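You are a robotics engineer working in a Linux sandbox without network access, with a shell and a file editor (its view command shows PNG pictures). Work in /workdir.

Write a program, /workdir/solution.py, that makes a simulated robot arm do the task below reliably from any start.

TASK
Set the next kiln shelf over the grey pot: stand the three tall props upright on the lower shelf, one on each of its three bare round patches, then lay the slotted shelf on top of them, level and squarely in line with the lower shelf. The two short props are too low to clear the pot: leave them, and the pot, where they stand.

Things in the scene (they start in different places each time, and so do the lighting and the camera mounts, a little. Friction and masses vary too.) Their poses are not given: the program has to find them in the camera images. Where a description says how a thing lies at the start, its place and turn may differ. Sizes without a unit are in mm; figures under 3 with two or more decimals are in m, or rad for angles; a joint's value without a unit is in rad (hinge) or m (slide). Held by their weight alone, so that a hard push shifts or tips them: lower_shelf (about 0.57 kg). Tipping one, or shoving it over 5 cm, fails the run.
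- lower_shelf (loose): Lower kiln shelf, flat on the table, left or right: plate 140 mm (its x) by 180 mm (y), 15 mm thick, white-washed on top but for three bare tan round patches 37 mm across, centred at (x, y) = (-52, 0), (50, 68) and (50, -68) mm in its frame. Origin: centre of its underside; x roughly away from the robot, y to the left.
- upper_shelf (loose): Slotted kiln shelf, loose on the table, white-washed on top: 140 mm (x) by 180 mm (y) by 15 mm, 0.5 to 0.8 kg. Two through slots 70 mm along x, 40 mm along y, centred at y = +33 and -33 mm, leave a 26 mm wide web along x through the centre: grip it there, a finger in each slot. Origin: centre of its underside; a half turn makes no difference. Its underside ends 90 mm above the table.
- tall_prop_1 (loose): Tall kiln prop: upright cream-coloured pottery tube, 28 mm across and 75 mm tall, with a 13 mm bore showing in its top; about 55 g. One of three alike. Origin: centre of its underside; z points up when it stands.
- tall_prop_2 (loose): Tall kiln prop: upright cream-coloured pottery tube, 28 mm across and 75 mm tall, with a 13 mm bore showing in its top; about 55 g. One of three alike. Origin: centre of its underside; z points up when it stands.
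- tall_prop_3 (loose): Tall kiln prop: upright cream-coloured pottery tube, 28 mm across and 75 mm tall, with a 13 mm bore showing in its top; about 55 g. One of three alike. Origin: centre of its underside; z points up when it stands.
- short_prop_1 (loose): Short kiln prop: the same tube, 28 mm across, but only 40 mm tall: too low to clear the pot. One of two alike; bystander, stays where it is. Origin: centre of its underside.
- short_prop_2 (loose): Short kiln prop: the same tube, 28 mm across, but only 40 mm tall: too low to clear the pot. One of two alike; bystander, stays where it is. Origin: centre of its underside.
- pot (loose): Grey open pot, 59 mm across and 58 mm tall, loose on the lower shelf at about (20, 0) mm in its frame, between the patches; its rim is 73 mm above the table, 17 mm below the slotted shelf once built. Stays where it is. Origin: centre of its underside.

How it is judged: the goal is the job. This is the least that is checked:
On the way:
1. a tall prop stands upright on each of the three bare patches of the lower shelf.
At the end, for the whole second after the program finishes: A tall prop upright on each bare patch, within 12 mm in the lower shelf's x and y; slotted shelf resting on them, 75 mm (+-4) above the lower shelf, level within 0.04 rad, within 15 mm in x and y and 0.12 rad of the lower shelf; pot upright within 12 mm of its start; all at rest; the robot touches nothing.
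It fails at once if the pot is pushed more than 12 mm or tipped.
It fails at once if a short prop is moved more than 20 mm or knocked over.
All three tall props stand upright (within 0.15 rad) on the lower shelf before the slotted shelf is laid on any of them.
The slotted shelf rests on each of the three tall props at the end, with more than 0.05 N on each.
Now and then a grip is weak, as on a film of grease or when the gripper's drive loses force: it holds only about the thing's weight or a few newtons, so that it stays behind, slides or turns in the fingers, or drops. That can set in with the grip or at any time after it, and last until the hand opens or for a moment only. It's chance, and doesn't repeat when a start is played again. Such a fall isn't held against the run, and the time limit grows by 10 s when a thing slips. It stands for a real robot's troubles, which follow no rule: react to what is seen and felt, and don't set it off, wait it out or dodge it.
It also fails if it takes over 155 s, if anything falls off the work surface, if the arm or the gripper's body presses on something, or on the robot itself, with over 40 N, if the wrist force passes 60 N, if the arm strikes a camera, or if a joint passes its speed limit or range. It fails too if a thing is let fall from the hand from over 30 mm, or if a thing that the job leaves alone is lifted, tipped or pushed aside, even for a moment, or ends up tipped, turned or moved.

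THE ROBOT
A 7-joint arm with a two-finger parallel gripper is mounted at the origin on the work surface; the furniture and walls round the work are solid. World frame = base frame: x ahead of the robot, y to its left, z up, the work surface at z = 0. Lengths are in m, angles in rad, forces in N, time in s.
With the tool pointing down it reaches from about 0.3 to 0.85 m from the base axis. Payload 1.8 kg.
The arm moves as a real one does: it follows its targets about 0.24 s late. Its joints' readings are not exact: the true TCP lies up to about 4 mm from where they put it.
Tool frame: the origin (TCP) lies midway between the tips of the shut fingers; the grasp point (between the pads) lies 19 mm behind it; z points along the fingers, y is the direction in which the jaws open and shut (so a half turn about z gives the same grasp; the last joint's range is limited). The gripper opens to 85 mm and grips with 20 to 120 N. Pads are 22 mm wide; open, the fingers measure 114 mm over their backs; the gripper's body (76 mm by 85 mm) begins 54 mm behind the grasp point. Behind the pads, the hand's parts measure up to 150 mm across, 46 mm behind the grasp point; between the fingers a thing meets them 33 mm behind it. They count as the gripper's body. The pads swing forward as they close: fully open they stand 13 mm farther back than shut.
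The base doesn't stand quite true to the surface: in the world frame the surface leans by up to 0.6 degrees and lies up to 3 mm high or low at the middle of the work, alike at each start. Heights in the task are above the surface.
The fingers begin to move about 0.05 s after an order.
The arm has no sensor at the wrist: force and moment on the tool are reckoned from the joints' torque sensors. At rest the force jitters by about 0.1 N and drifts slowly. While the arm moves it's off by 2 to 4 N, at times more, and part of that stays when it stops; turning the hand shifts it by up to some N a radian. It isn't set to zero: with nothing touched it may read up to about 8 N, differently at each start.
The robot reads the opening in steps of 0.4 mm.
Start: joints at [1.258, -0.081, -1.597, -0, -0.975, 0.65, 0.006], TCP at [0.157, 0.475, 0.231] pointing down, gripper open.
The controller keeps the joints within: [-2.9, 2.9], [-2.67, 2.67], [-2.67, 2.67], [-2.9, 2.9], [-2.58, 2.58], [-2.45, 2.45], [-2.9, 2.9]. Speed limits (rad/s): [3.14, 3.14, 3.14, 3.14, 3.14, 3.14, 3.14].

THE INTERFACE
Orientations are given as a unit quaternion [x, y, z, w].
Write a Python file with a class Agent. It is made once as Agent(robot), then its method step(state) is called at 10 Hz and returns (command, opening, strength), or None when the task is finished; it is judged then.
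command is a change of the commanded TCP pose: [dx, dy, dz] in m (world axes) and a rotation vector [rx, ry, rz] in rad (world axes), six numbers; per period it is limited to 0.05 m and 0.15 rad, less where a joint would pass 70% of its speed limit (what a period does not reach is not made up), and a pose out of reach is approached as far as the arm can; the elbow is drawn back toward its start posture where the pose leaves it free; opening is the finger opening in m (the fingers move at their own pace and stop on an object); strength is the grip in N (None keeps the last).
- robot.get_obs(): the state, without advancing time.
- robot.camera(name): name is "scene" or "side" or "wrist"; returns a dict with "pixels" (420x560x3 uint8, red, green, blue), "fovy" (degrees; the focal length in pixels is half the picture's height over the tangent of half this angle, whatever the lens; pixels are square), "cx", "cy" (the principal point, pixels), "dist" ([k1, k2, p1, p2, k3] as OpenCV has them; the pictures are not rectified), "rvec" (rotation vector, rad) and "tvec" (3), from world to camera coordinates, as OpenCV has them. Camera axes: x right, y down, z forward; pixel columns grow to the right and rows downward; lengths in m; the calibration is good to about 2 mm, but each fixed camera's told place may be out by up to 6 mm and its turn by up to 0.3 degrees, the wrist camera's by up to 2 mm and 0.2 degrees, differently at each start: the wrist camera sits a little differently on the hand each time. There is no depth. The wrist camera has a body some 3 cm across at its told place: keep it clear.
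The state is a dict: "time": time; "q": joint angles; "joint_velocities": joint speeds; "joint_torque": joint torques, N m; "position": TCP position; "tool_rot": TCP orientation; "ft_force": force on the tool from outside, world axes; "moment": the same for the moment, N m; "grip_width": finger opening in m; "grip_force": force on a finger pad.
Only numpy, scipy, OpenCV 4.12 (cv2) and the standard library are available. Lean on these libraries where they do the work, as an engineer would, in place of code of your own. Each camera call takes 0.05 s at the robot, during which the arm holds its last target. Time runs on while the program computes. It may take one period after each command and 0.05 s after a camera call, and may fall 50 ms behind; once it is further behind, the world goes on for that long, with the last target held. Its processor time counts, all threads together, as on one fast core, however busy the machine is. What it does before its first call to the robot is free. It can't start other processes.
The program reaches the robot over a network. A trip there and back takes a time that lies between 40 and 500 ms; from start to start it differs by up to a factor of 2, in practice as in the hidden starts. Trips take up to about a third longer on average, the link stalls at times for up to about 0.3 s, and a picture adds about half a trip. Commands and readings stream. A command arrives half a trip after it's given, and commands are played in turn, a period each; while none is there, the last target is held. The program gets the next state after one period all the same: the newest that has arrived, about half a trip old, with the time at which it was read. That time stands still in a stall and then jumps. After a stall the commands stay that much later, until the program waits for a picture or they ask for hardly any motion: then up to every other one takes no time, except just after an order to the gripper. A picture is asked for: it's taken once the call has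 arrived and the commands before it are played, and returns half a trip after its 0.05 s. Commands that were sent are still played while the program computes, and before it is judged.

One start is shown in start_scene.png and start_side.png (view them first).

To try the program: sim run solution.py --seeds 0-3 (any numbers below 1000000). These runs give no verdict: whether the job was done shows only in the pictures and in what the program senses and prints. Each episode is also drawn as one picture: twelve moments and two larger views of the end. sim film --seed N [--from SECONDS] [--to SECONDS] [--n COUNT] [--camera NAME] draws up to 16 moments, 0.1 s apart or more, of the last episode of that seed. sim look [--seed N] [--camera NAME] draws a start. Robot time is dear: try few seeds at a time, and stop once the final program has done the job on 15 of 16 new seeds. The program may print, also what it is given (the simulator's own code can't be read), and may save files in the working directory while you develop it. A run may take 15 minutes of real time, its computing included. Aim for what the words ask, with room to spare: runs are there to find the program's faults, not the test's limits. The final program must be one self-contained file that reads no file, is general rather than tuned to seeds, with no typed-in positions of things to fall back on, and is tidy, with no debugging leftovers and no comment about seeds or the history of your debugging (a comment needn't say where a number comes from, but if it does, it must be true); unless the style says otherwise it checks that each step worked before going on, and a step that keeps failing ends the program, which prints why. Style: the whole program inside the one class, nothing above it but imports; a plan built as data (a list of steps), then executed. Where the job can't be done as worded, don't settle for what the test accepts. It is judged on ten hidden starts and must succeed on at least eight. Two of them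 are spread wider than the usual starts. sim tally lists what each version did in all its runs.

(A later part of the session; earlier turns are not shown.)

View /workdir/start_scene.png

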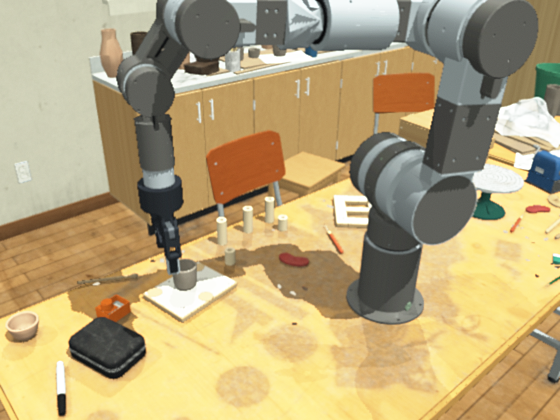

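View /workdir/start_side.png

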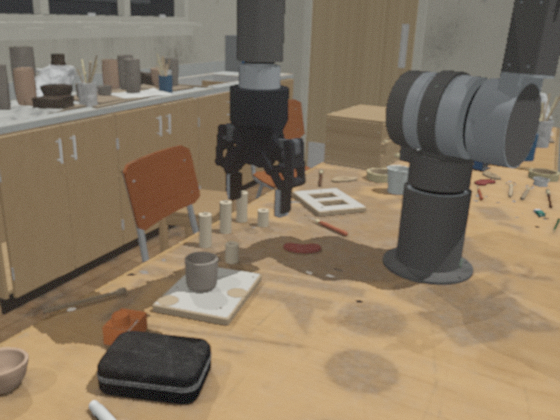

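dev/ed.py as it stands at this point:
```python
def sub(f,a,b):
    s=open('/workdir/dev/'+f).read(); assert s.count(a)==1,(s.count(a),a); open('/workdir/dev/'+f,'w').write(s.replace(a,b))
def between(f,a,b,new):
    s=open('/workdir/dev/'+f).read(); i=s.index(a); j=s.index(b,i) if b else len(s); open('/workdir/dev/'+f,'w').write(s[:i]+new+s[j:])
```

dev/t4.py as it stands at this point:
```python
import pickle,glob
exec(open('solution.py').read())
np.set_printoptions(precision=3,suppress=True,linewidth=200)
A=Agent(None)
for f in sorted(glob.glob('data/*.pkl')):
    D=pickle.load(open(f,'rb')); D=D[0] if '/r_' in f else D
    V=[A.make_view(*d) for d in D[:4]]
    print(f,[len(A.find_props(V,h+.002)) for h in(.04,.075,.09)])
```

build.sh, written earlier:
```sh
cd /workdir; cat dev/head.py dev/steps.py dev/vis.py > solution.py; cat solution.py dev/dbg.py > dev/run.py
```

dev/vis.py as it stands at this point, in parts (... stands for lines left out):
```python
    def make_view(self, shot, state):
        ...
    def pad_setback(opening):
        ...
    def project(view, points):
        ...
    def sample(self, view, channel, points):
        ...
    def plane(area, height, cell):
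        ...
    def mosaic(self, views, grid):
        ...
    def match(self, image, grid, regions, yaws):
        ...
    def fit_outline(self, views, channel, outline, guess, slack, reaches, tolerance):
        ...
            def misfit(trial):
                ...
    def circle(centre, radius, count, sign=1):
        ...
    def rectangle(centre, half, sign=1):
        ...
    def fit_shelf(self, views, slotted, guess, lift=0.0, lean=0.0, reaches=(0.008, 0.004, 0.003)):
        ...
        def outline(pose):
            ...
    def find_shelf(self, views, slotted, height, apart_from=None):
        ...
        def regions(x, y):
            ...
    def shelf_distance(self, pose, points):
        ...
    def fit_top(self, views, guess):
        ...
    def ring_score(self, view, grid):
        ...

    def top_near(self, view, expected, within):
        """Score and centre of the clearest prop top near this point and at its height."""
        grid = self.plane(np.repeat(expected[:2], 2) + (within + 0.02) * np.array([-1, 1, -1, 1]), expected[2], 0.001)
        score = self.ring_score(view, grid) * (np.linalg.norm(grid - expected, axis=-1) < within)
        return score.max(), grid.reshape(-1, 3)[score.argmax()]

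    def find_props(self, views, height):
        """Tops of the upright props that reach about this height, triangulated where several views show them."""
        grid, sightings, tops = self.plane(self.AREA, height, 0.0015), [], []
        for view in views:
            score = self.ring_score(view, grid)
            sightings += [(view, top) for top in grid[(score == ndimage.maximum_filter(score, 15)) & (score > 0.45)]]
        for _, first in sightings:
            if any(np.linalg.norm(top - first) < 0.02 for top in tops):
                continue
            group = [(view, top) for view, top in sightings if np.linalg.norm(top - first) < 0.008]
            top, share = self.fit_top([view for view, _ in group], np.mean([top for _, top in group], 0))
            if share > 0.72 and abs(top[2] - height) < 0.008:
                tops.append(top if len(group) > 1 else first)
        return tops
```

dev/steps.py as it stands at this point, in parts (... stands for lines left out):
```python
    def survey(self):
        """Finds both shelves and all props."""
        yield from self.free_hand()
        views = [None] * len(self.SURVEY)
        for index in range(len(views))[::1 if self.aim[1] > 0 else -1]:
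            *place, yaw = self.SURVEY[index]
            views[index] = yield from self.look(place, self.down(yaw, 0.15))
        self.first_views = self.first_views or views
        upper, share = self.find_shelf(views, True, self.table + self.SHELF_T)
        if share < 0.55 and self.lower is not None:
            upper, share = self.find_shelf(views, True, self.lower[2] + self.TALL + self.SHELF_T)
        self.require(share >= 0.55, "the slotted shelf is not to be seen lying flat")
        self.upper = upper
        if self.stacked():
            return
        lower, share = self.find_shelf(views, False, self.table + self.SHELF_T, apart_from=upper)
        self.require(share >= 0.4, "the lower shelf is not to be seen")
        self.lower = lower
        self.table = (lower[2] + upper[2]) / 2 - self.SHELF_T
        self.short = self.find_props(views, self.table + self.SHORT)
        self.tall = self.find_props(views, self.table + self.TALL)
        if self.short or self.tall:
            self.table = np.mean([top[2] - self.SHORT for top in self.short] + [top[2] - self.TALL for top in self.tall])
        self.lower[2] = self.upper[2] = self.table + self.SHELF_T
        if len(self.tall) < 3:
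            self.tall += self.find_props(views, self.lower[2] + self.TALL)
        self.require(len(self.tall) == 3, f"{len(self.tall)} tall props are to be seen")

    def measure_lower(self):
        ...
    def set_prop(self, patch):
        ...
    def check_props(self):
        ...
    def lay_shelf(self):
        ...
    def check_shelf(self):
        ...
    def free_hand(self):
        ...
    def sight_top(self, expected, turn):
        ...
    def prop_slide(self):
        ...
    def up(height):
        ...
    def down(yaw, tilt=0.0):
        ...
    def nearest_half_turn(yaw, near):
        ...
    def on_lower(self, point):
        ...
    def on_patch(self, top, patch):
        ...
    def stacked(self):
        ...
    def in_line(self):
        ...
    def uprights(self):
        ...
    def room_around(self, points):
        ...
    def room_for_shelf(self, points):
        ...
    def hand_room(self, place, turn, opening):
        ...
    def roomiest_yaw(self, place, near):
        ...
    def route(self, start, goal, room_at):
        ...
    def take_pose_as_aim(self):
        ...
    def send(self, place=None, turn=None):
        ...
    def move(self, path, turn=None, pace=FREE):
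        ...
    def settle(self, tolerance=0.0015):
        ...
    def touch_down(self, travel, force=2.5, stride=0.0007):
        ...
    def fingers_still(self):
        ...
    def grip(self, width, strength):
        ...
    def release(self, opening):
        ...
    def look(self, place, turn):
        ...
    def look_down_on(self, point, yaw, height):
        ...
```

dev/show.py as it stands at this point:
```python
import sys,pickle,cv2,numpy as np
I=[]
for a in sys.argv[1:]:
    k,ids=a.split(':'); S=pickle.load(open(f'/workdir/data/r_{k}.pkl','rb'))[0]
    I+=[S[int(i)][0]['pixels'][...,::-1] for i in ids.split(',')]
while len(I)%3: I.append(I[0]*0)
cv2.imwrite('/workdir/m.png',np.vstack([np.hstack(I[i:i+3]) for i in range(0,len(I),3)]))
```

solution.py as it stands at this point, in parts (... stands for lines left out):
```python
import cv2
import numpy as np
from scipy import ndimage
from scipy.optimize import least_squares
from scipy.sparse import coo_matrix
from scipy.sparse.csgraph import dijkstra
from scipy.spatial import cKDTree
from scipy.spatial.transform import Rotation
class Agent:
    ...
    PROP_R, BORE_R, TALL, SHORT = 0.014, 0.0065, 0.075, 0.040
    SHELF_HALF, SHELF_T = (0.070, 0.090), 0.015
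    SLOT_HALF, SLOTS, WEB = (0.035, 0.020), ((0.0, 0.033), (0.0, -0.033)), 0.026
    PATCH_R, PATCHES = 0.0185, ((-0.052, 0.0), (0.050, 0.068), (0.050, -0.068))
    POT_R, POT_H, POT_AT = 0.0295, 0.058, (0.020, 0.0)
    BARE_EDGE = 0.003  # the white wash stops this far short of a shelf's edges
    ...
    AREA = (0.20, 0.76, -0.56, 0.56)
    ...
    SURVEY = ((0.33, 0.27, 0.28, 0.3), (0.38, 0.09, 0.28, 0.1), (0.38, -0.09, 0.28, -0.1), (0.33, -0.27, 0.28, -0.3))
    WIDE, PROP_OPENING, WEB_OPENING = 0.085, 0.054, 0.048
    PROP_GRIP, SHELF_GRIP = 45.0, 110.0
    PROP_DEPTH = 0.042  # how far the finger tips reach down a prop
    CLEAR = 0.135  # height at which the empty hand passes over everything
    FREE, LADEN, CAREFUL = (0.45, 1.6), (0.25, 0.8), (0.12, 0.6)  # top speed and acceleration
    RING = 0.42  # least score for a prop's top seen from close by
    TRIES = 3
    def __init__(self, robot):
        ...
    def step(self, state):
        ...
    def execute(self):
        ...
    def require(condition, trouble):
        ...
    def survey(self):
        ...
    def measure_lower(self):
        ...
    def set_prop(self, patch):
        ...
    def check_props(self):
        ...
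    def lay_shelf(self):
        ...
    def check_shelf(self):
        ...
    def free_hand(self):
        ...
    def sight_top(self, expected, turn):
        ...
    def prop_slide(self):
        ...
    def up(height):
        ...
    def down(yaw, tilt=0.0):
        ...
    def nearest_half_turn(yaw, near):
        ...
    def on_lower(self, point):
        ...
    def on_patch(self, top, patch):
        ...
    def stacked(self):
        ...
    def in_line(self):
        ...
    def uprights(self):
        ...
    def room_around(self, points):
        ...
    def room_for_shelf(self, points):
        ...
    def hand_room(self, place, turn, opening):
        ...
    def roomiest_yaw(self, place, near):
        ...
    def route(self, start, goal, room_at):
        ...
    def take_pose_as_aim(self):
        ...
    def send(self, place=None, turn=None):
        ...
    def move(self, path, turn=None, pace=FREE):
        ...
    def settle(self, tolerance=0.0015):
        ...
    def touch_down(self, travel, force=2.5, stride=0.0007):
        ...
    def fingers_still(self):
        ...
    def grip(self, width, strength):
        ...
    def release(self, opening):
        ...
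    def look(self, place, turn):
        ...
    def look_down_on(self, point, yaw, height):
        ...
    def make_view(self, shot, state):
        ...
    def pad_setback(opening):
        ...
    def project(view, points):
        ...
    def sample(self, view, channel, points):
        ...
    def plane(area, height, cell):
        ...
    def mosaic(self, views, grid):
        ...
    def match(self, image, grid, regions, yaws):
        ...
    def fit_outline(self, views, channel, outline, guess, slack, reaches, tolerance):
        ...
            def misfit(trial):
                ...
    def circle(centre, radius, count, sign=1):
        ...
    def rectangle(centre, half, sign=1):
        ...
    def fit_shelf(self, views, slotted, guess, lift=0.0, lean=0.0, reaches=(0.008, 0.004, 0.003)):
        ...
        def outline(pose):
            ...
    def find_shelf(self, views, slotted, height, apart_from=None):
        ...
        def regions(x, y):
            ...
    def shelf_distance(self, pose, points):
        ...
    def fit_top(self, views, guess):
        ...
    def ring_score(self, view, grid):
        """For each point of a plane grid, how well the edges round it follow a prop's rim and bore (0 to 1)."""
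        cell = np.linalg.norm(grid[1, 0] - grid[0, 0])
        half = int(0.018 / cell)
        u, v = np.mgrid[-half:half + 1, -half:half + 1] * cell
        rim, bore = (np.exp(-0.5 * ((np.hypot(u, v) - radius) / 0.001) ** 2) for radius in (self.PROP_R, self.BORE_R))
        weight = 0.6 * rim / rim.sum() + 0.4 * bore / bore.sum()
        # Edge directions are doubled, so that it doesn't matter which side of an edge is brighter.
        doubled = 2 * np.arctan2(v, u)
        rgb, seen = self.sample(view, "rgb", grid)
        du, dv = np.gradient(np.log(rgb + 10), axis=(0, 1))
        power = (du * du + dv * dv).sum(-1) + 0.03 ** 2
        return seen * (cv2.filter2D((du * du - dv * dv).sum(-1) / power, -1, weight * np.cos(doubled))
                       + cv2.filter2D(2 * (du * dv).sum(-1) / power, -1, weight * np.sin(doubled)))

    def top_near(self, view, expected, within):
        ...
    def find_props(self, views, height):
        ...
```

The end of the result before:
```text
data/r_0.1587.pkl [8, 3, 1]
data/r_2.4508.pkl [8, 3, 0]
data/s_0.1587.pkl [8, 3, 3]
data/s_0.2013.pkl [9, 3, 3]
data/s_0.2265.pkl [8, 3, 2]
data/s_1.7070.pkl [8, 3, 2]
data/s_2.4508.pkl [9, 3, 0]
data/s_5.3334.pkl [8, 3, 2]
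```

```bash
cd /workdir/dev; python3 - <<'E'
from ed import *
sub('vis.py',"def find_props(self, views, height):","def find_props(self, views, height, least_views=2):")
sub('vis.py',"""            if any(np.linalg.norm(top - first) < 0.02 for top in tops):
                continue
            group = [(view, top) for view, top in sightings if np.linalg.norm(top - first) < 0.008]
""","""            group = [(view, top) for view, top in sightings if np.linalg.norm(top - first) < 0.008]
            if len(group) < least_views or any(np.linalg.norm(top - first) < 0.02 for top in tops):
                continue
""")
sub('steps.py',"""            self.tall += self.find_props(views, self.lower[2] + self.TALL)
""","""            self.tall += [top for top in self.find_props(views, self.lower[2] + self.TALL, least_views=1)
                          if self.shelf_distance(self.lower, top) < -0.005]
""")
E
cd ..; sh dev/build.sh; python3 dev/t4.py;  sim run dev/run.py --seeds 2-7 | grep -v drawn
```

```text
data/r_0.1587.pkl [2, 3, 0]
data/r_2.4508.pkl [2, 3, 0]
data/s_0.1587.pkl [2, 3, 0]
data/s_0.2013.pkl [2, 3, 0]
data/s_0.2265.pkl [2, 3, 0]
data/s_1.7070.pkl [2, 3, 0]
data/s_2.4508.pkl [2, 3, 0]
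data/s_5.3334.pkl [2, 3, 0]
seed 2: ran (78.78 s, 1.04 s of it while the program computed)
  peaks (forces smoothed over 0.04 s; joint_speed as a share of its limit): {'wrist_N': 18.19, 'joint_speed': 0.53}
  printed:
    key 0.2013
    8.4 #3 shelf True [ 0.3077 -0.3364  0.019  -0.228   0.      0.    ] d [-0.0003 -0.0004  0.004   0.0338] 1.0
    8.4 #3 shelf False [ 0.2944  0.3156  0.0182 -0.1443  0.      0.    ] d [-0.0016 -0.0004  0.0032  0.0303] 0.83
    12.3 #4 shelf False [ 0.2943  0.3159  0.0176 -0.1418  0.      0.    ] d [-0.0002  0.0003  0.      0.0025] 0.77
    14.4 top [0.4868 0.1006 0.0771] d [0.001 0.001] 0.72
    20.5 slide 0.0060 gf 44.2
    23.6 touch True after 0.0103 at 0.0512
    25.8 top [0.3544 0.3762 0.0926] d [0.001 0.   ] 0.61
    28.1 top [ 0.4731 -0.0161  0.0775] d [0.001 0.   ] 0.81
    34.5 slide 0.0060 gf 44.2
    37.8 touch True after 0.0101 at 0.0514
    40.2 top [0.3342 0.2425 0.0926] d [0.    0.001] 0.8
    42.5 top [ 0.4158 -0.1826  0.0773] d [0.001 0.   ] 0.66
    49.6 slide 0.0060 gf 44.2
    52.6 touch True after 0.0097 at 0.0518
    54.7 top [0.2428 0.3233 0.0926] d [0. 0.] 0.63
    56.0 #14 shelf False [ 0.2943  0.3158  0.0176 -0.1395  0.      0.    ] d [-0.     -0.0001  0.      0.0023] 0.67
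    56.0 top [0.2428 0.3231 0.0926] d [0. 0.] 0.84
    56.0 top [0.3532 0.3742 0.0926] d [ 0.    -0.002] 0.81
    56.0 top [0.3343 0.2426 0.0926] d [0.    0.001] 0.77
    59.0 #15 shelf True [ 0.3082 -0.3354  0.0176 -0.2191  0.      0.    ] d [0.0004 0.001  0.     0.0089] 0.91
    62.9 touch True after 0.0086 at -0.0020
    70.7 #16 shelf True [ 0.2937  0.3147  0.1283 -0.1476  0.0127  0.0305] d [-0.0006 -0.0009 -0.0013 -0.0081] 0.84
    72.9 touch True after 0.0065 at 0.0933
    77.3 #18 shelf True [ 0.2955  0.3161  0.1069 -0.1432  0.008   0.0048] d [ 0.0013  0.0003 -0.0006 -0.0038] 0.9
    77.3 s: the slotted shelf is set.
seed 3: ran (87.01 s, 2.45 s of it while the program computed)
  peaks (forces smoothed over 0.04 s; joint_speed as a share of its limit): {'wrist_N': 13.78, 'joint_speed': 0.61}
  printed:
    key 1.7070
    8.1 #3 shelf True [ 0.3311  0.3228  0.0209 -0.8153  0.      0.    ] d [-0.0009 -0.0012  0.0059 -0.0299] 0.99
    8.1 #3 shelf False [ 0.3718 -0.2593  0.0195  0.1543  0.      0.    ] d [-0.0002  0.0007  0.0045 -0.0202] 0.89
    10.5 #4 shelf False [ 0.3716 -0.2586  0.0183  0.1522  0.      0.    ] d [-0.0002  0.0007  0.     -0.0021] 0.81
    12.3 top [ 0.4308 -0.0348  0.0785] d [0.001 0.002] 0.54
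    17.4 slide 0.0060 gf 44.2
    20.5 touch True after 0.0105 at 0.0517
    22.6 top [ 0.4118 -0.1848  0.0933] d [ 0.001 -0.001] 0.4
    23.9 top [ 0.4108 -0.1858  0.0933] d [ 0.    -0.002] 0.39
    23.9 s: could not set a prop on the far left patch: no prop stands where one should
    30.8 #12 shelf True [ 0.3313  0.3228  0.021  -0.8142  0.      0.    ] d [-0.0007 -0.0012  0.0027 -0.0288] 0.98
    30.8 #12 shelf False [ 0.372  -0.2591  0.0197  0.1543  0.      0.    ] d [-0.      0.0009  0.0015 -0.0202] 0.85
    34.8 #13 shelf False [ 0.3718 -0.2583  0.0183  0.1533  0.      0.    ] d [-0.0002  0.0008  0.     -0.001 ] 0.77
    36.9 top [0.4784 0.0636 0.0779] d [0.001 0.   ] 0.57
    43.2 slide 0.0060 gf 44.2
    46.4 touch True after 0.0114 at 0.0510
    48.4 top [ 0.4326 -0.3189  0.0933] d [ 0.001 -0.001] 0.4
    49.7 top [ 0.4326 -0.3189  0.0933] d [ 0.001 -0.001] 0.5
    52.0 top [0.4141 0.1026 0.0781] d [ 0.001 -0.001] 0.5
    58.2 slide 0.0030 gf 44.2
    61.0 touch True after 0.0081 at 0.0512
    63.1 top [ 0.3204 -0.2672  0.0933] d [ 0.    -0.001] 0.56
    64.3 #21 shelf False [ 0.3723 -0.2577  0.0183  0.153   0.      0.    ] d [ 0.0006  0.0006  0.     -0.0003] 0.66
    64.3 top [ 0.3209 -0.2676  0.0933] d [ 0.    -0.002] 0.56
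    64.3 top [ 0.4114 -0.1868  0.0933] d [ 0.    -0.004] 0.7
    64.3 top [ 0.4311 -0.3162  0.0933] d [-0.001  0.001] 0.69
    67.2 #22 shelf True [ 0.3307  0.3212  0.0183 -0.8135  0.      0.    ] d [-0.0007 -0.0016  0.      0.0006] 0.9
    71.0 touch True after 0.0084 at -0.0011
    78.5 #23 shelf True [ 0.371  -0.257   0.1284  0.1567  0.004  -0.0201] d [-0.0011  0.0006 -0.002   0.0037] 0.86
    81.1 touch True after 0.0083 at 0.0925
    85.6 #25 shelf True [ 0.3733 -0.258   0.1059  0.1559  0.009   0.0043] d [ 0.0009 -0.0003 -0.0025  0.003 ] 0.93
    85.6 s: the slotted shelf is set.
seed 4: ran (75.95 s, 0.99 s of it while the program computed)
  peaks (forces smoothed over 0.04 s; joint_speed as a share of its limit): {'wrist_N': 19.28, 'joint_speed': 0.58}
  printed:
    key 5.3334
    8.9 #3 shelf True [ 0.3845 -0.2836  0.0173 -1.3618  0.      0.    ] d [0.0005 0.0004 0.0023 0.0345] 1.0
    8.9 #3 shelf False [ 0.3677  0.25    0.017  -0.1502  0.      0.    ] d [-0.0003  0.002   0.002   0.0243] 0.89
    12.6 #4 shelf False [ 0.368   0.2488  0.0157 -0.1478  0.      0.    ] d [ 0.0003 -0.0012  0.      0.0025] 0.84
    14.5 top [0.4776 0.1757 0.0754] d [0.001 0.001] 0.67
    19.7 slide 0.0060 gf 44.2
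    23.0 touch True after 0.0106 at 0.0491
    25.4 top [0.4284 0.3087 0.0907] d [0.001 0.   ] 0.64
    27.6 top [ 0.4333 -0.0314  0.0758] d [ 0.    -0.001] 0.57
    33.2 slide 0.0060 gf 44.2
    35.8 touch True after 0.0056 at 0.0540
    38.1 top [0.4084 0.1742 0.0907] d [0.001 0.   ] 0.6
    40.4 top [ 0.4732 -0.0863  0.0754] d [0.001 0.   ] 0.69
    46.9 slide 0.0030 gf 44.2
    49.7 touch True after 0.0071 at 0.0496
    52.1 top [0.3175 0.2564 0.0907] d [0.001 0.   ] 0.6
    53.5 #14 shelf False [ 0.3681  0.249   0.0157 -0.1484  0.      0.    ] d [ 0.0002  0.0002  0.     -0.0007] 0.75
    53.5 top [0.3177 0.2567 0.0907] d [0.001 0.   ] 0.57
    53.5 top [0.4276 0.3068 0.0907] d [ 0.    -0.002] 0.67
    53.5 top [0.4085 0.1753 0.0907] d [0.001 0.001] 0.65
    56.1 #15 shelf True [ 0.3821 -0.2852  0.0157 -1.3615  0.      0.    ] d [-0.0024 -0.0016  0.      0.0003] 0.88
    59.9 touch True after 0.0068 at -0.0021
    67.1 #16 shelf True [ 0.3672  0.2475  0.1246 -0.1496  0.0059  0.0091] d [-0.0009 -0.0012 -0.0031 -0.0012] 0.86
    69.8 touch True after 0.0079 at 0.0931
    74.5 #18 shelf True [ 0.3699  0.2507  0.1042 -0.1457  0.0152 -0.0097] d [ 0.0017  0.0017 -0.0015  0.0027] 0.98
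    74.5 s: the slotted shelf is set.
seed 5: ran (74.54 s, 1.09 s of it while the program computed)
  peaks (forces smoothed over 0.04 s; joint_speed as a share of its limit): {'wrist_N': 17.54, 'joint_speed': 0.49}
  printed:
    key 0.2265
    8.0 #3 shelf True [ 0.3895  0.2602  0.0185 -3.1596  0.      0.    ] d [ 0.0015  0.0002  0.0035 -0.018 ] 1.0
    8.0 #3 shelf False [ 0.4285 -0.2683  0.0173 -0.0283  0.      0.    ] d [ 0.0005 -0.0003  0.0023 -0.0283] 0.89
    10.4 #4 shelf False [ 0.4291 -0.2677  0.016  -0.0271  0.      0.    ] d [0.0006 0.0006 0.     0.0012] 0.82
    12.5 top [ 0.4784 -0.0755  0.0757] d [0.    0.004] 0.67
    17.3 slide 0.0030 gf 11.0
    20.1 touch True after 0.0087 at 0.0483
    22.2 top [ 0.4819 -0.2021  0.091 ] d [ 0.001 -0.001] 0.61
    25.0 top [ 0.4411 -0.0126  0.0763] d [-0.002 -0.003] 0.69
    31.7 slide 0.0030 gf 8.3
    35.6 touch True after 0.0159 at 0.0411
    37.8 top [ 0.4773 -0.338   0.091 ] d [ 0.    -0.001] 0.61
    40.1 top [0.4342 0.1169 0.0759] d [0. 0.] 0.61
    46.2 slide 0.0030 gf 44.2
    49.0 touch True after 0.0081 at 0.0489
    51.2 top [ 0.3781 -0.2683  0.091 ] d [ 0.001 -0.002] 0.62
    52.4 #14 shelf False [ 0.4299 -0.2676  0.016  -0.0308  0.      0.    ] d [ 0.0008  0.0001  0.     -0.0037] 0.77
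    52.4 top [ 0.3779 -0.268   0.091 ] d [ 0.    -0.002] 0.63
    52.4 top [ 0.482  -0.2052  0.091 ] d [ 0.    -0.004] 0.72
    52.4 top [ 0.4768 -0.3351  0.091 ] d [-0.001  0.002] 0.65
    55.0 #15 shelf True [ 0.3892  0.2605  0.016  -3.1559  0.      0.    ] d [-0.0003  0.0002  0.      0.0037] 0.84
    58.6 touch True after 0.0065 at -0.0015
    66.3 #16 shelf True [ 0.429  -0.2673  0.1262 -0.0304  0.0053 -0.0181] d [-0.0007  0.0003 -0.0018  0.0005] 0.84
    68.9 touch True after 0.0082 at 0.0920
    73.1 #18 shelf True [ 0.4311 -0.2688  0.1039 -0.0309  0.0125  0.0016] d [ 0.0012 -0.0012 -0.0021 -0.    ] 0.94
    73.1 s: the slotted shelf is set.
seed 6: ran (80.82 s, 1.09 s of it while the program computed)
  peaks (forces smoothed over 0.04 s; joint_speed as a share of its limit): {'wrist_N': 17.6, 'joint_speed': 0.57}
  printed:
    key 0.5676
    8.7 #3 shelf True [ 0.421  -0.2767  0.0205 -3.1616  0.      0.    ] d [ 0.001  -0.0007  0.0055 -0.02  ] 0.99
    8.7 #3 shelf False [0.3124 0.3249 0.0214 0.0281 0.     0.    ] d [ 0.0004 -0.0031  0.0064  0.0281] 0.87
    12.6 #4 shelf False [0.3129 0.3252 0.0188 0.0268 0.     0.    ] d [ 0.0004  0.0003  0.     -0.0013] 0.8
    15.3 top [0.4367 0.12   0.0788] d [0.    0.003] 0.58
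    21.6 slide 0.0030 gf 18.2
    24.9 touch True after 0.0111 at 0.0487
    27.3 top [0.361  0.3935 0.0938] d [ 0.    -0.001] 0.62
    29.7 top [0.4747 0.0668 0.0785] d [ 0.    -0.001] 0.68
    35.3 slide 0.0060 gf 44.2
    38.6 touch True after 0.0105 at 0.0523
    40.9 top [0.3657 0.2586 0.0938] d [0.001 0.   ] 0.6
    43.0 top [ 0.4583 -0.0399  0.0787] d [0.002 0.   ] 0.69
    49.9 slide 0.0030 gf 44.2
    52.7 touch True after 0.0067 at 0.0530
    55.0 top [0.2609 0.3238 0.0938] d [0. 0.] 0.8
    56.3 #14 shelf False [0.3125 0.3252 0.0188 0.0244 0.     0.    ] d [-0.0004  0.      0.     -0.0025] 0.7
    56.3 top [0.2605 0.324  0.0938] d [0. 0.] 0.74
    56.3 top [0.3608 0.3914 0.0938] d [ 0.    -0.003] 0.7
    56.3 top [0.3661 0.2595 0.0938] d [0.002 0.001] 0.68
    59.3 #15 shelf True [ 0.4216 -0.2767  0.0188 -3.1569  0.      0.    ] d [0.0006 0.0001 0.     0.0047] 0.77
    63.6 touch True after 0.0101 at -0.0023
    72.0 #16 shelf True [ 0.3123  0.3245  0.1279  0.0258  0.0067 -0.0101] d [-0.0005 -0.0002 -0.003   0.0014] 0.85
    74.6 touch True after 0.0075 at 0.0933
    79.3 #18 shelf True [ 0.3135  0.3257  0.1082  0.0249  0.0182 -0.0061] d [ 0.001   0.0005 -0.0006  0.0006] 0.92
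    79.3 s: the slotted shelf is set.
seed 7: ran (79.99 s, 1.05 s of it while the program computed)
  peaks (forces smoothed over 0.04 s; joint_speed as a share of its limit): {'wrist_N': 15.55, 'joint_speed': 0.54}
  printed:
    key 1.0132
    8.7 #3 shelf True [ 0.3832  0.277   0.0195 -1.5412  0.      0.    ] d [-0.0008  0.001   0.0045  0.0296] 0.99
    8.7 #3 shelf False [ 0.4325 -0.2255  0.0193 -0.0604  0.      0.    ] d [ 0.0005 -0.0015  0.0043  0.0269] 0.88
    11.3 #4 shelf False [ 0.4337 -0.2245  0.018  -0.0615  0.      0.    ] d [ 0.0012  0.001   0.     -0.0012] 0.73
    14.2 top [ 0.436  -0.0524  0.0777] d [-0.001  0.002] 0.57
    19.7 slide 0.0060 gf 44.2
    23.1 touch True after 0.0114 at 0.0506
    25.4 top [ 0.4888 -0.1597  0.093 ] d [0.001 0.   ] 0.5
    27.4 top [0.4537 0.0255 0.0781] d [0.002 0.   ] 0.6
    35.0 slide 0.0030 gf 44.2
    38.0 touch True after 0.0082 at 0.0509
    40.3 top [ 0.4805 -0.2955  0.093 ] d [0.001 0.   ] 0.45
    42.7 top [0.4845 0.1377 0.0775] d [0.002 0.   ] 0.61
    49.7 slide 0.0030 gf 44.2
    52.7 touch True after 0.0085 at 0.0505
    55.0 top [ 0.3828 -0.2213  0.093 ] d [0.001 0.   ] 0.62
    56.4 #14 shelf False [ 0.4337 -0.2247  0.018  -0.0631  0.      0.    ] d [-0.     -0.0001  0.     -0.0016] 0.69
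    56.4 top [ 0.3818 -0.2214  0.093 ] d [0. 0.] 0.59
    56.4 top [ 0.4879 -0.162   0.093 ] d [ 0.    -0.002] 0.69
    56.4 top [ 0.4793 -0.2927  0.093 ] d [0.    0.003] 0.68
    59.3 #15 shelf True [ 0.3827  0.2782  0.018  -1.5365  0.      0.    ] d [-0.0004  0.0013  0.      0.0047] 0.85
    63.3 touch True after 0.0083 at -0.0013
    70.9 #16 shelf True [ 0.4328 -0.2245  0.1277 -0.0651  0.0053  0.0216] d [-0.0008 -0.0001 -0.0024 -0.0019] 0.89
    73.8 touch True after 0.0089 at 0.0922
    78.5 #18 shelf True [ 0.4353 -0.2245  0.1057 -0.067   0.0092 -0.0001] d [ 0.0016  0.0002 -0.0024 -0.0039] 0.83
    78.5 s: the slotted shelf is set.
6 run
```

```bash
cd /workdir; cat > dev/lg.py <<'E'
import sys,pickle,numpy as np
np.set_printoptions(precision=4,suppress=True,linewidth=200)
L=pickle.load(open(f'/workdir/data/r_{sys.argv[1]}.pkl','rb'))[1]
for st,aim,held,o in L[::int(sys.argv[4]) if len(sys.argv)>4 else 1]:
    if float(sys.argv[2])<=st['time']<=float(sys.argv[3]): print('%.2f'%st['time'],st['position'],'%.4f'%aim[2],st['ft_force'].round(1),'w %.4f gf %.1f'%(st['grip_width'],st['grip_force']),held,o)
E
python3 dev/lg.py 0.2265 26.3 36.6 2; echo; python3 dev/lg.py 0.2265 41.6 43.3;echo; python3 dev/lg.py 5.3334 34.5 36.3;  python3 dev/show.py 0.2265:5,6,8,9,11,12 1.7070:7,8 0.5676:6
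```

View /workdir/m.png

```text
26.38 [ 0.441  -0.0126  0.044 ] 0.0343 [ 5.7 -6.7 -0.7] w 0.0540 gf 0.0 None 0.054
26.58 [ 0.4412 -0.0126  0.0367] 0.0343 [ 5.  -6.5 -0.5] w 0.0540 gf 0.0 None 0.054
26.77 [ 0.4415 -0.0127  0.0352] 0.0343 [ 4.5 -6.3 -0.2] w 0.0540 gf 0.0 None 0.0
26.98 [ 0.4414 -0.0126  0.0346] 0.0343 [ 4.4 -6.2 -0.3] w 0.0319 gf 0.0 None 0.0
27.18 [ 0.4419 -0.0127  0.0347] 0.0343 [ 5.2 -6.6  0.5] w 0.0259 gf 44.3 None 0.0
27.38 [ 0.4416 -0.0126  0.0345] 0.0471 [ 5.2 -6.5  0.6] w 0.0266 gf 8.6 0.028 0.0
27.58 [ 0.4415 -0.0126  0.0344] 0.0735 [ 5.2 -6.6  0.3] w 0.0266 gf 8.3 0.028 0.0
27.78 [ 0.4359 -0.0125  0.0425] 0.0954 [ 3.6 -6.7 -3.3] w 0.0266 gf 8.3 0.028 0.0
27.98 [ 0.4415 -0.0126  0.0703] 0.0990 [ 4.7 -7.1 -1.1] w 0.0266 gf 8.3 0.028 0.0
28.18 [ 0.4421 -0.0127  0.0906] 0.0990 [ 3.1 -7.6 -2.6] w 0.0266 gf 8.3 0.028 0.0
28.38 [ 0.4393 -0.0137  0.0972] 0.0990 [ 3.9 -7.1 -2.9] w 0.0266 gf 8.3 0.028 0.0
28.57 [ 0.4306 -0.0191  0.101 ] 0.0990 [ 3.2 -6.8  0.1] w 0.0266 gf 8.3 0.028 0.0
28.77 [ 0.4116 -0.0297  0.0999] 0.0990 [ 3.8 -6.9 -1.6] w 0.0266 gf 8.3 0.028 0.0
28.98 [ 0.3866 -0.0476  0.1003] 0.0990 [ 3.6 -6.9 -2.6] w 0.0266 gf 8.3 0.028 0.0
29.18 [ 0.3615 -0.0738  0.1006] 0.0990 [ 3.6 -7.5 -1.4] w 0.0266 gf 8.3 0.028 0.0
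29.38 [ 0.3424 -0.1097  0.1006] 0.0990 [ 2.5 -7.2 -1.7] w 0.0266 gf 8.3 0.028 0.0
29.58 [ 0.334  -0.1503  0.0982] 0.0990 [ 2.8 -7.3 -1.4] w 0.0266 gf 8.3 0.028 0.0
29.78 [ 0.3422 -0.1959  0.0986] 0.0990 [ 2.6 -6.7 -0.1] w 0.0266 gf 8.3 0.028 0.0
29.98 [ 0.347  -0.2408  0.0984] 0.0990 [ 5.4 -7.9 -0.3] w 0.0266 gf 8.3 0.028 0.0
30.18 [ 0.3569 -0.2852  0.0985] 0.0990 [ 5.1 -8.3 -2.3] w 0.0266 gf 8.3 0.028 0.0
30.38 [ 0.3783 -0.321   0.0982] 0.0990 [ 4.9 -6.4 -1.4] w 0.0266 gf 8.3 0.028 0.0
30.58 [ 0.4073 -0.3454  0.0975] 0.0990 [ 4.4 -6.7 -0.7] w 0.0266 gf 8.3 0.028 0.0
30.78 [ 0.4357 -0.3523  0.0966] 0.0990 [ 3.8 -6.8 -2.4] w 0.0266 gf 8.3 0.028 0.0
30.98 [ 0.4601 -0.3473  0.0979] 0.0990 [ 4.9 -6.7 -3.7] w 0.0266 gf 8.3 0.028 0.0
31.18 [ 0.4724 -0.3398  0.0988] 0.0990 [ 4.2 -6.1 -1.3] w 0.0266 gf 8.3 0.028 0.0
31.38 [ 0.476  -0.3376  0.099 ] 0.0990 [ 3.6 -6.7 -0.5] w 0.0266 gf 8.3 0.028 0.0
31.77 [ 0.4771 -0.3371  0.099 ] 0.0907 [ 3.2 -7.1 -0.9] w 0.0266 gf 8.3 0.028 0.0
31.98 [ 0.4771 -0.337   0.0986] 0.0735 [ 3.4 -7.2 -0.7] w 0.0266 gf 8.3 0.028 0.0
32.17 [ 0.4802 -0.3392  0.0941] 0.0593 [ 3.4 -7.9  0.8] w 0.0266 gf 8.3 0.028 0.0
32.38 [ 0.4776 -0.3373  0.0756] 0.0570 [ 4.4 -7.8 -1.8] w 0.0266 gf 8.3 0.028 0.0
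32.57 [ 0.4771 -0.337   0.0628] 0.0570 [ 4.1 -7.1 -0. ] w 0.0266 gf 8.3 0.028 0.0
32.77 [ 0.4775 -0.3372  0.0586] 0.0563 [ 3.5 -7.6 -0.9] w 0.0266 gf 8.3 0.028 0.0
32.98 [ 0.4775 -0.3372  0.0576] 0.0549 [ 3.9 -7.2 -1.1] w 0.0266 gf 8.3 0.028 0.0
33.17 [ 0.4773 -0.3371  0.0565] 0.0535 [ 4.9 -7.4 -0.9] w 0.0266 gf 8.3 0.028 0.0
33.38 [ 0.4774 -0.3371  0.0551] 0.0521 [ 5.2 -7.3 -1. ] w 0.0266 gf 8.3 0.028 0.0
33.58 [ 0.4773 -0.3371  0.0537] 0.0507 [ 4.9 -7.2 -1.7] w 0.0266 gf 8.3 0.028 0.0
33.77 [ 0.4773 -0.3371  0.0523] 0.0493 [ 5.3 -7.7 -1.5] w 0.0266 gf 8.3 0.028 0.0
33.98 [ 0.4773 -0.3371  0.0509] 0.0479 [ 5.6 -7.1 -1. ] w 0.0266 gf 8.3 0.028 0.0
34.17 [ 0.4773 -0.3371  0.0495] 0.0465 [ 5.9 -6.6 -0.6] w 0.0266 gf 8.3 0.028 0.0
34.38 [ 0.4775 -0.3373  0.0485] 0.0451 [ 5.6 -6.4  0.6] w 0.0266 gf 8.4 0.028 0.0
34.58 [ 0.4774 -0.3372  0.0468] 0.0437 [ 5.9 -6.7  0.1] w 0.0266 gf 8.4 0.028 0.0
34.77 [ 0.4773 -0.3371  0.0453] 0.0423 [ 4.9 -6.2  0.2] w 0.0266 gf 8.4 0.028 0.0
34.98 [ 0.4773 -0.3371  0.0439] 0.0409 [ 5.3 -5.9  0.4] w 0.0266 gf 8.4 0.028 0.0
35.17 [ 0.4773 -0.3371  0.0425] 0.0395 [ 5.2 -6.1  0.1] w 0.0266 gf 8.4 0.028 0.0
35.38 [ 0.4773 -0.3371  0.0411] 0.0381 [ 4.8 -6.2 -0.1] w 0.0266 gf 8.4 0.028 0.0
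35.58 [ 0.4777 -0.3375  0.0411] 0.0411 [ 4.  -5.3  7.7] w 0.0259 gf 44.4 None 0.054
35.77 [ 0.4781 -0.3376  0.0399] 0.0411 [ 5.2 -6.4 -1.2] w 0.0316 gf 0.0 None 0.054
35.97 [ 0.4774 -0.337   0.0394] 0.0411 [ 4.4 -5.6 -1.3] w 0.0540 gf 0.0 None 0.054
36.17 [ 0.4774 -0.337   0.0394] 0.0444 [ 5.6 -5.4 -1.4] w 0.0540 gf 0.0 None 0.054
36.38 [ 0.4773 -0.337   0.0394] 0.0655 [ 5.5 -5.1 -0.5] w 0.0540 gf 0.0 None 0.054
36.58 [ 0.4746 -0.335   0.0427] 0.0959 [ 5.2 -6.9 -2.9] w 0.0540 gf 0.0 None 0.054

41.66 [0.4342 0.117  0.0363] 0.0339 [ 4.6 -4.4 -1.5] w 0.0540 gf 0.0 None 0.054
41.76 [0.4344 0.117  0.0353] 0.0339 [ 4.7 -4.5 -0.1] w 0.0540 gf 0.0 None 0.0
41.85 [0.4345 0.1171 0.0348] 0.0339 [ 4.5 -4.8 -0.4] w 0.0540 gf 0.0 None 0.0
41.96 [0.4345 0.1169 0.0344] 0.0339 [ 4.4 -4.6 -0.7] w 0.0469 gf 0.0 None 0.0
42.06 [0.4344 0.1168 0.0342] 0.0339 [ 4.4 -4.2 -0.5] w 0.0319 gf 0.0 None 0.0
42.15 [0.4352 0.117  0.0345] 0.0339 [ 4.6 -4.6 -0.9] w 0.0259 gf 44.1 None 0.0
42.26 [0.4349 0.1169 0.0343] 0.0339 [ 3.9 -4.8  0.4] w 0.0259 gf 44.2 None 0.0
42.36 [0.4349 0.1169 0.0343] 0.0375 [ 3.7 -4.9  0.7] w 0.0259 gf 44.2 0.028 0.0
42.45 [0.4349 0.1169 0.0343] 0.0468 [ 3.9 -4.9  1.8] w 0.0259 gf 44.2 0.028 0.0
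42.56 [0.4349 0.1169 0.0343] 0.0595 [ 3.7 -5.   2.5] w 0.0259 gf 44.2 0.028 0.0
42.66 [0.4349 0.1169 0.0343] 0.0734 [ 3.8 -4.9  2.3] w 0.0259 gf 44.2 0.028 0.0
42.75 [0.4325 0.1163 0.0346] 0.0861 [ 4.8 -4.  -2.3] w 0.0259 gf 44.2 0.028 0.0
42.85 [0.4286 0.1153 0.0409] 0.0954 [ 3.  -4.5 -3.4] w 0.0259 gf 44.2 0.028 0.0
42.95 [0.4321 0.1162 0.0545] 0.0990 [ 4.9 -5.2 -2.3] w 0.0259 gf 44.2 0.028 0.0
43.06 [0.4344 0.1168 0.07  ] 0.0990 [ 3.5 -5.1 -1.7] w 0.0259 gf 44.2 0.028 0.0
43.16 [0.4348 0.1169 0.0819] 0.0990 [ 3.  -5.4 -2.9] w 0.0259 gf 44.2 0.028 0.0
43.26 [0.4351 0.117  0.0905] 0.0990 [ 4.2 -5.3 -1.5] w 0.0259 gf 44.2 0.028 0.0

34.56 [0.4076 0.1743 0.0601] 0.0576 [-1.5  5.3 -1.5] w 0.0259 gf 44.2 0.028 0.0
34.66 [0.4076 0.1743 0.0599] 0.0569 [-1.4  5.2 -1.5] w 0.0259 gf 44.2 0.028 0.0
34.76 [0.4076 0.1743 0.0595] 0.0562 [-1.4  5.  -1.6] w 0.0259 gf 44.2 0.028 0.0
34.86 [0.4075 0.1742 0.0589] 0.0555 [-1.4  5.1 -2.2] w 0.0259 gf 44.2 0.028 0.0
34.96 [0.4074 0.1742 0.0583] 0.0548 [-1.3  5.  -2. ] w 0.0259 gf 44.2 0.028 0.0
35.06 [0.4074 0.1742 0.0576] 0.0541 [-1.3  5.2 -1.8] w 0.0259 gf 44.2 0.028 0.0
35.16 [0.4074 0.1741 0.0569] 0.0534 [-1.5  5.3 -1.5] w 0.0259 gf 44.2 0.028 0.0
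35.26 [0.4075 0.174  0.0562] 0.0527 [-1.4  5.2 -1.4] w 0.0259 gf 44.2 0.028 0.0
35.36 [0.4075 0.174  0.0555] 0.0520 [-1.   4.8 -1.7] w 0.0259 gf 44.2 0.028 0.0
35.46 [0.4075 0.174  0.0548] 0.0513 [-1.4  4.9 -1.9] w 0.0259 gf 44.2 0.028 0.0
35.56 [0.4075 0.174  0.0541] 0.0506 [-2.2  4.8 -2.1] w 0.0259 gf 44.2 0.028 0.0
35.65 [0.4077 0.1741 0.054 ] 0.0540 [-2.6  4.4  2.1] w 0.0259 gf 44.7 0.028 0.0
35.76 [0.4077 0.174  0.054 ] 0.0540 [-3.5  4.2  7.7] w 0.0259 gf 45.4 None 0.054
35.86 [0.4078 0.174  0.054 ] 0.0540 [-4.1  3.8 11.5] w 0.0259 gf 45.8 None 0.054
35.96 [0.4078 0.174  0.0539] 0.0540 [-4.7  3.8 13.5] w 0.0259 gf 46.0 None 0.054
36.06 [0.4078 0.1742 0.052 ] 0.0540 [-2.   5.7 -2.4] w 0.0355 gf 0.0 None 0.054
36.16 [0.4087 0.1746 0.0526] 0.0540 [-0.2  5.9 -1.7] w 0.0501 gf 0.0 None 0.054
36.26 [0.4076 0.1741 0.0519] 0.0540 [-1.2  5.9 -2.7] w 0.0540 gf 0.0 None 0.054
```

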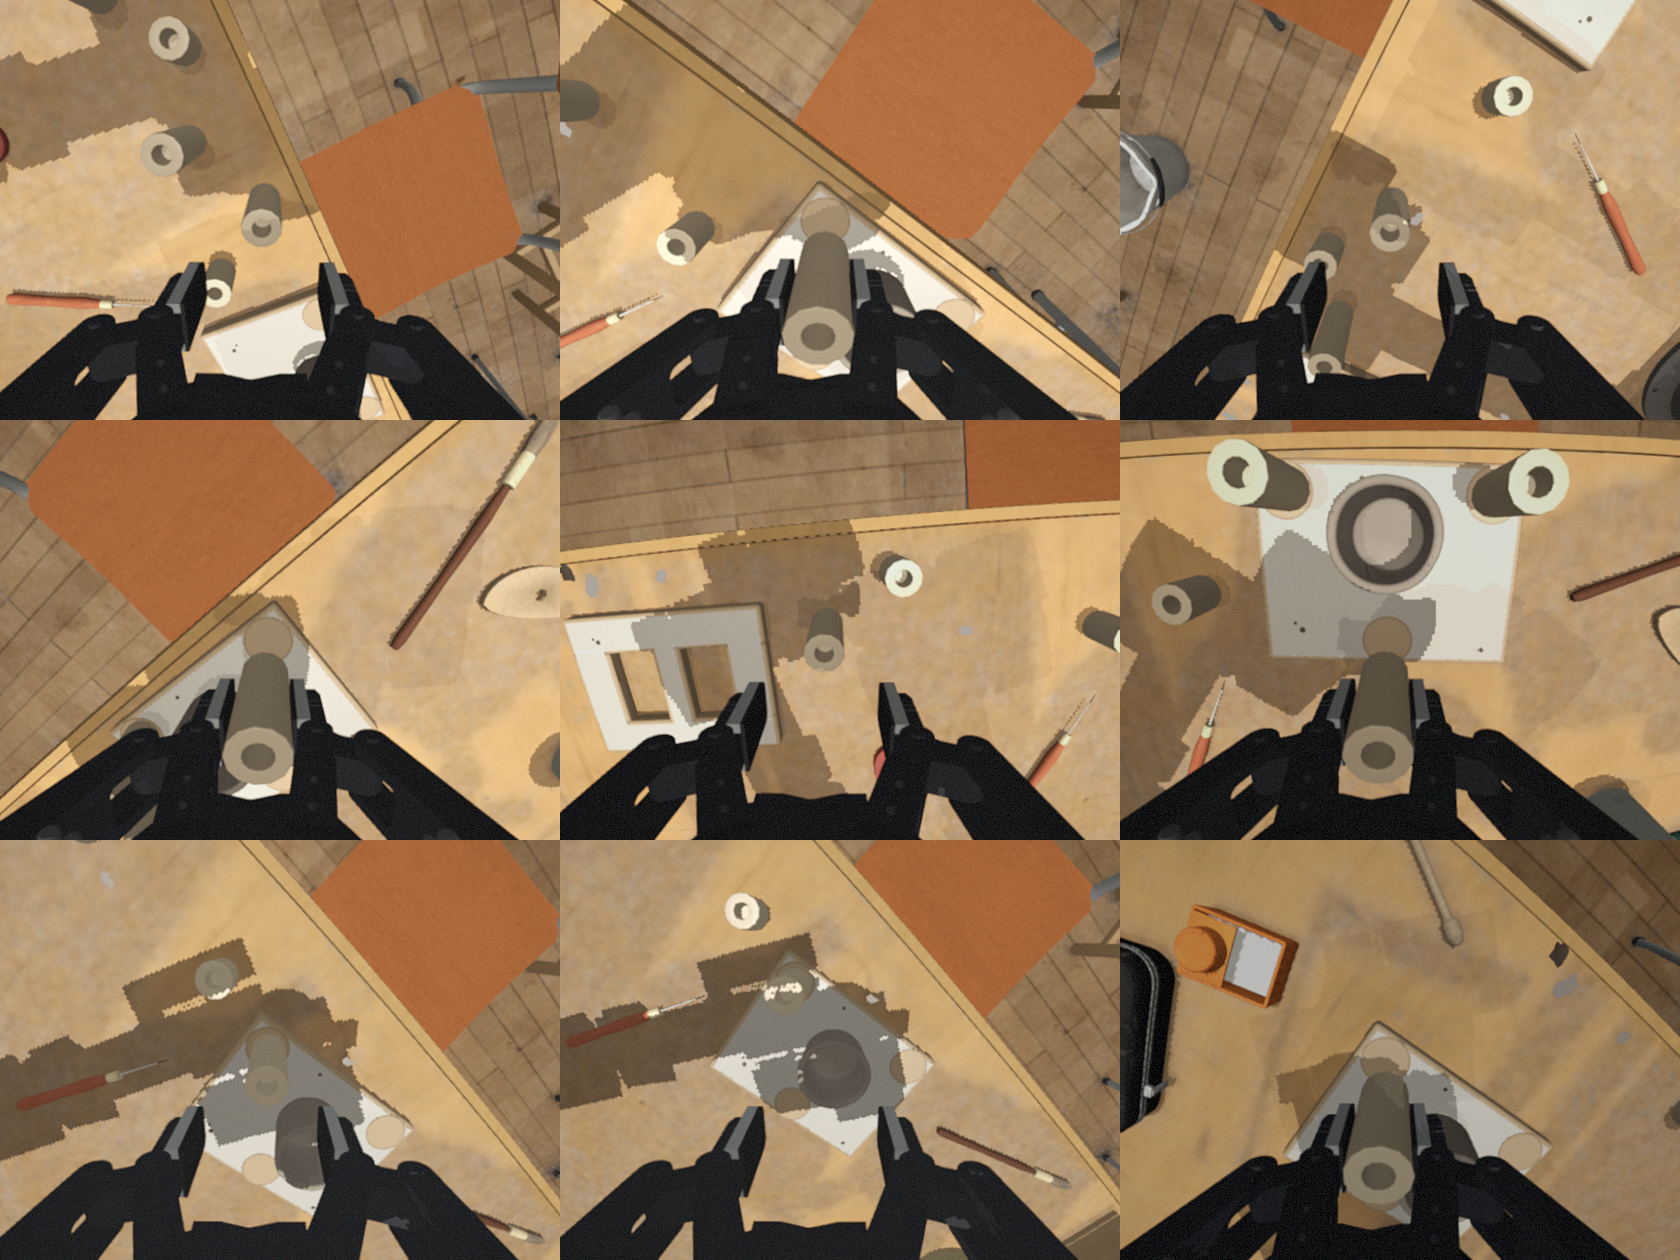

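```bash
cd /workdir; cat > dev/weak.py <<'E'
import pickle,glob,numpy as np,sys,os
for f in sorted(glob.glob('/workdir/data/r_*'),key=os.path.getmtime)[-int(sys.argv[1]):]:
    L=pickle.load(open(f,'rb'))[1]; out=[]; cur=[]
    for st,aim,held,o in L:
        if held: cur.append((st['time'],st['grip_force']))
        elif cur:
            c=np.array(cur); cur=[]; w=c[c[:,1]<.8*max(c[:,1].max(),44)]
            out.append('%.0f'%c[:,1].min()+(' weak %.1f-%.1f of %.1f'%(w[0,0]-c[0,0],w[-1,0]-c[0,0],c[-1,0]-c[0,0]) if len(w) else ''))
    print(f[-10:],out)
E
python3 dev/weak.py 20
cat > dev/t5.py <<'E'
import pickle,glob,numpy as np
src=open('solution.py').read()
D=[]
for k,ids in (('1.7070',(7,16,20)),('1.0132',(7,10,13)),('2.4508',(7,10,13)),('0.1587',(7,10,18))):
    S=pickle.load(open(f'data/r_{k}.pkl','rb'))[0]; D+=[S[i] for i in ids]
for fl,bl in((.03,.01),(.02,.01),(.012,.01),(.012,.6),(.008,.6),(.006,.9)):
    exec(src.replace("0.03 ** 2",f"{fl} ** 2").replace("np.log(rgb + 10)",f"cv2.GaussianBlur(np.log(rgb + 10),(0,0),{bl})")); A=Agent(None); T=[];F=[]
    for s in D:
        v=A.make_view(*s); p=np.r_[s[1]['position'][:2],.093]; g=A.plane(np.repeat(p[:2],2)+[-.07,.07,-.07,.07],.093,.001); sc=A.ring_score(v,g); d=np.linalg.norm(g-p,axis=-1)
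        T.append(sc[d<.004].max()); F.append(sc[(d>.006)&(d<.05)].max())
    print(fl,bl,np.round(T,2),np.round(F,2))
E
python3 dev/t5.py
```

```text
0.1587.pkl ['44', '44', '44', '108']
2.4508.pkl ['44', '44', '44']
5.3334.pkl ['44', '5 weak 3.4-3.5 of 5.5', '44', '108']
0.2013.pkl ['44', '44', '44', '111']
0.2265.pkl ['11 weak 0.0-5.2 of 5.2', '8 weak 0.0-8.1 of 8.2', '44', '108']
1.7070.pkl ['44', '44', '44', '109']
1.0132.pkl ['44', '44', '44', '110']
0.5676.pkl ['18 weak 0.0-6.9 of 6.9', '44', '44', '108']
0.03 0.01 [0.4  0.39 0.56 0.49 0.46 0.61 0.58 0.52 0.5  0.54 0.53 0.57] [0.34 0.33 0.27 0.34 0.3  0.25 0.34 0.31 0.28 0.29 0.37 0.29]
0.02 0.01 [0.48 0.46 0.61 0.55 0.5  0.63 0.63 0.55 0.55 0.56 0.57 0.61] [0.38 0.36 0.31 0.37 0.31 0.27 0.35 0.33 0.31 0.31 0.38 0.31]
0.012 0.01 [0.54 0.52 0.64 0.6  0.53 0.65 0.66 0.58 0.58 0.59 0.61 0.64] [0.41 0.39 0.34 0.39 0.33 0.28 0.35 0.35 0.33 0.32 0.4  0.33]
0.012 0.6 [0.59 0.54 0.69 0.64 0.56 0.7  0.7  0.6  0.63 0.6  0.63 0.7 ] [0.42 0.41 0.4  0.41 0.37 0.34 0.35 0.35 0.39 0.37 0.38 0.38]
0.008 0.6 [0.63 0.58 0.71 0.67 0.58 0.71 0.71 0.62 0.65 0.62 0.65 0.72] [0.43 0.42 0.42 0.43 0.38 0.34 0.35 0.36 0.4  0.38 0.37 0.41]
0.006 0.9 [0.67 0.61 0.75 0.69 0.6  0.75 0.73 0.62 0.69 0.64 0.66 0.76] [0.44 0.42 0.5  0.43 0.43 0.4  0.37 0.38 0.47 0.4  0.45 0.45]
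```

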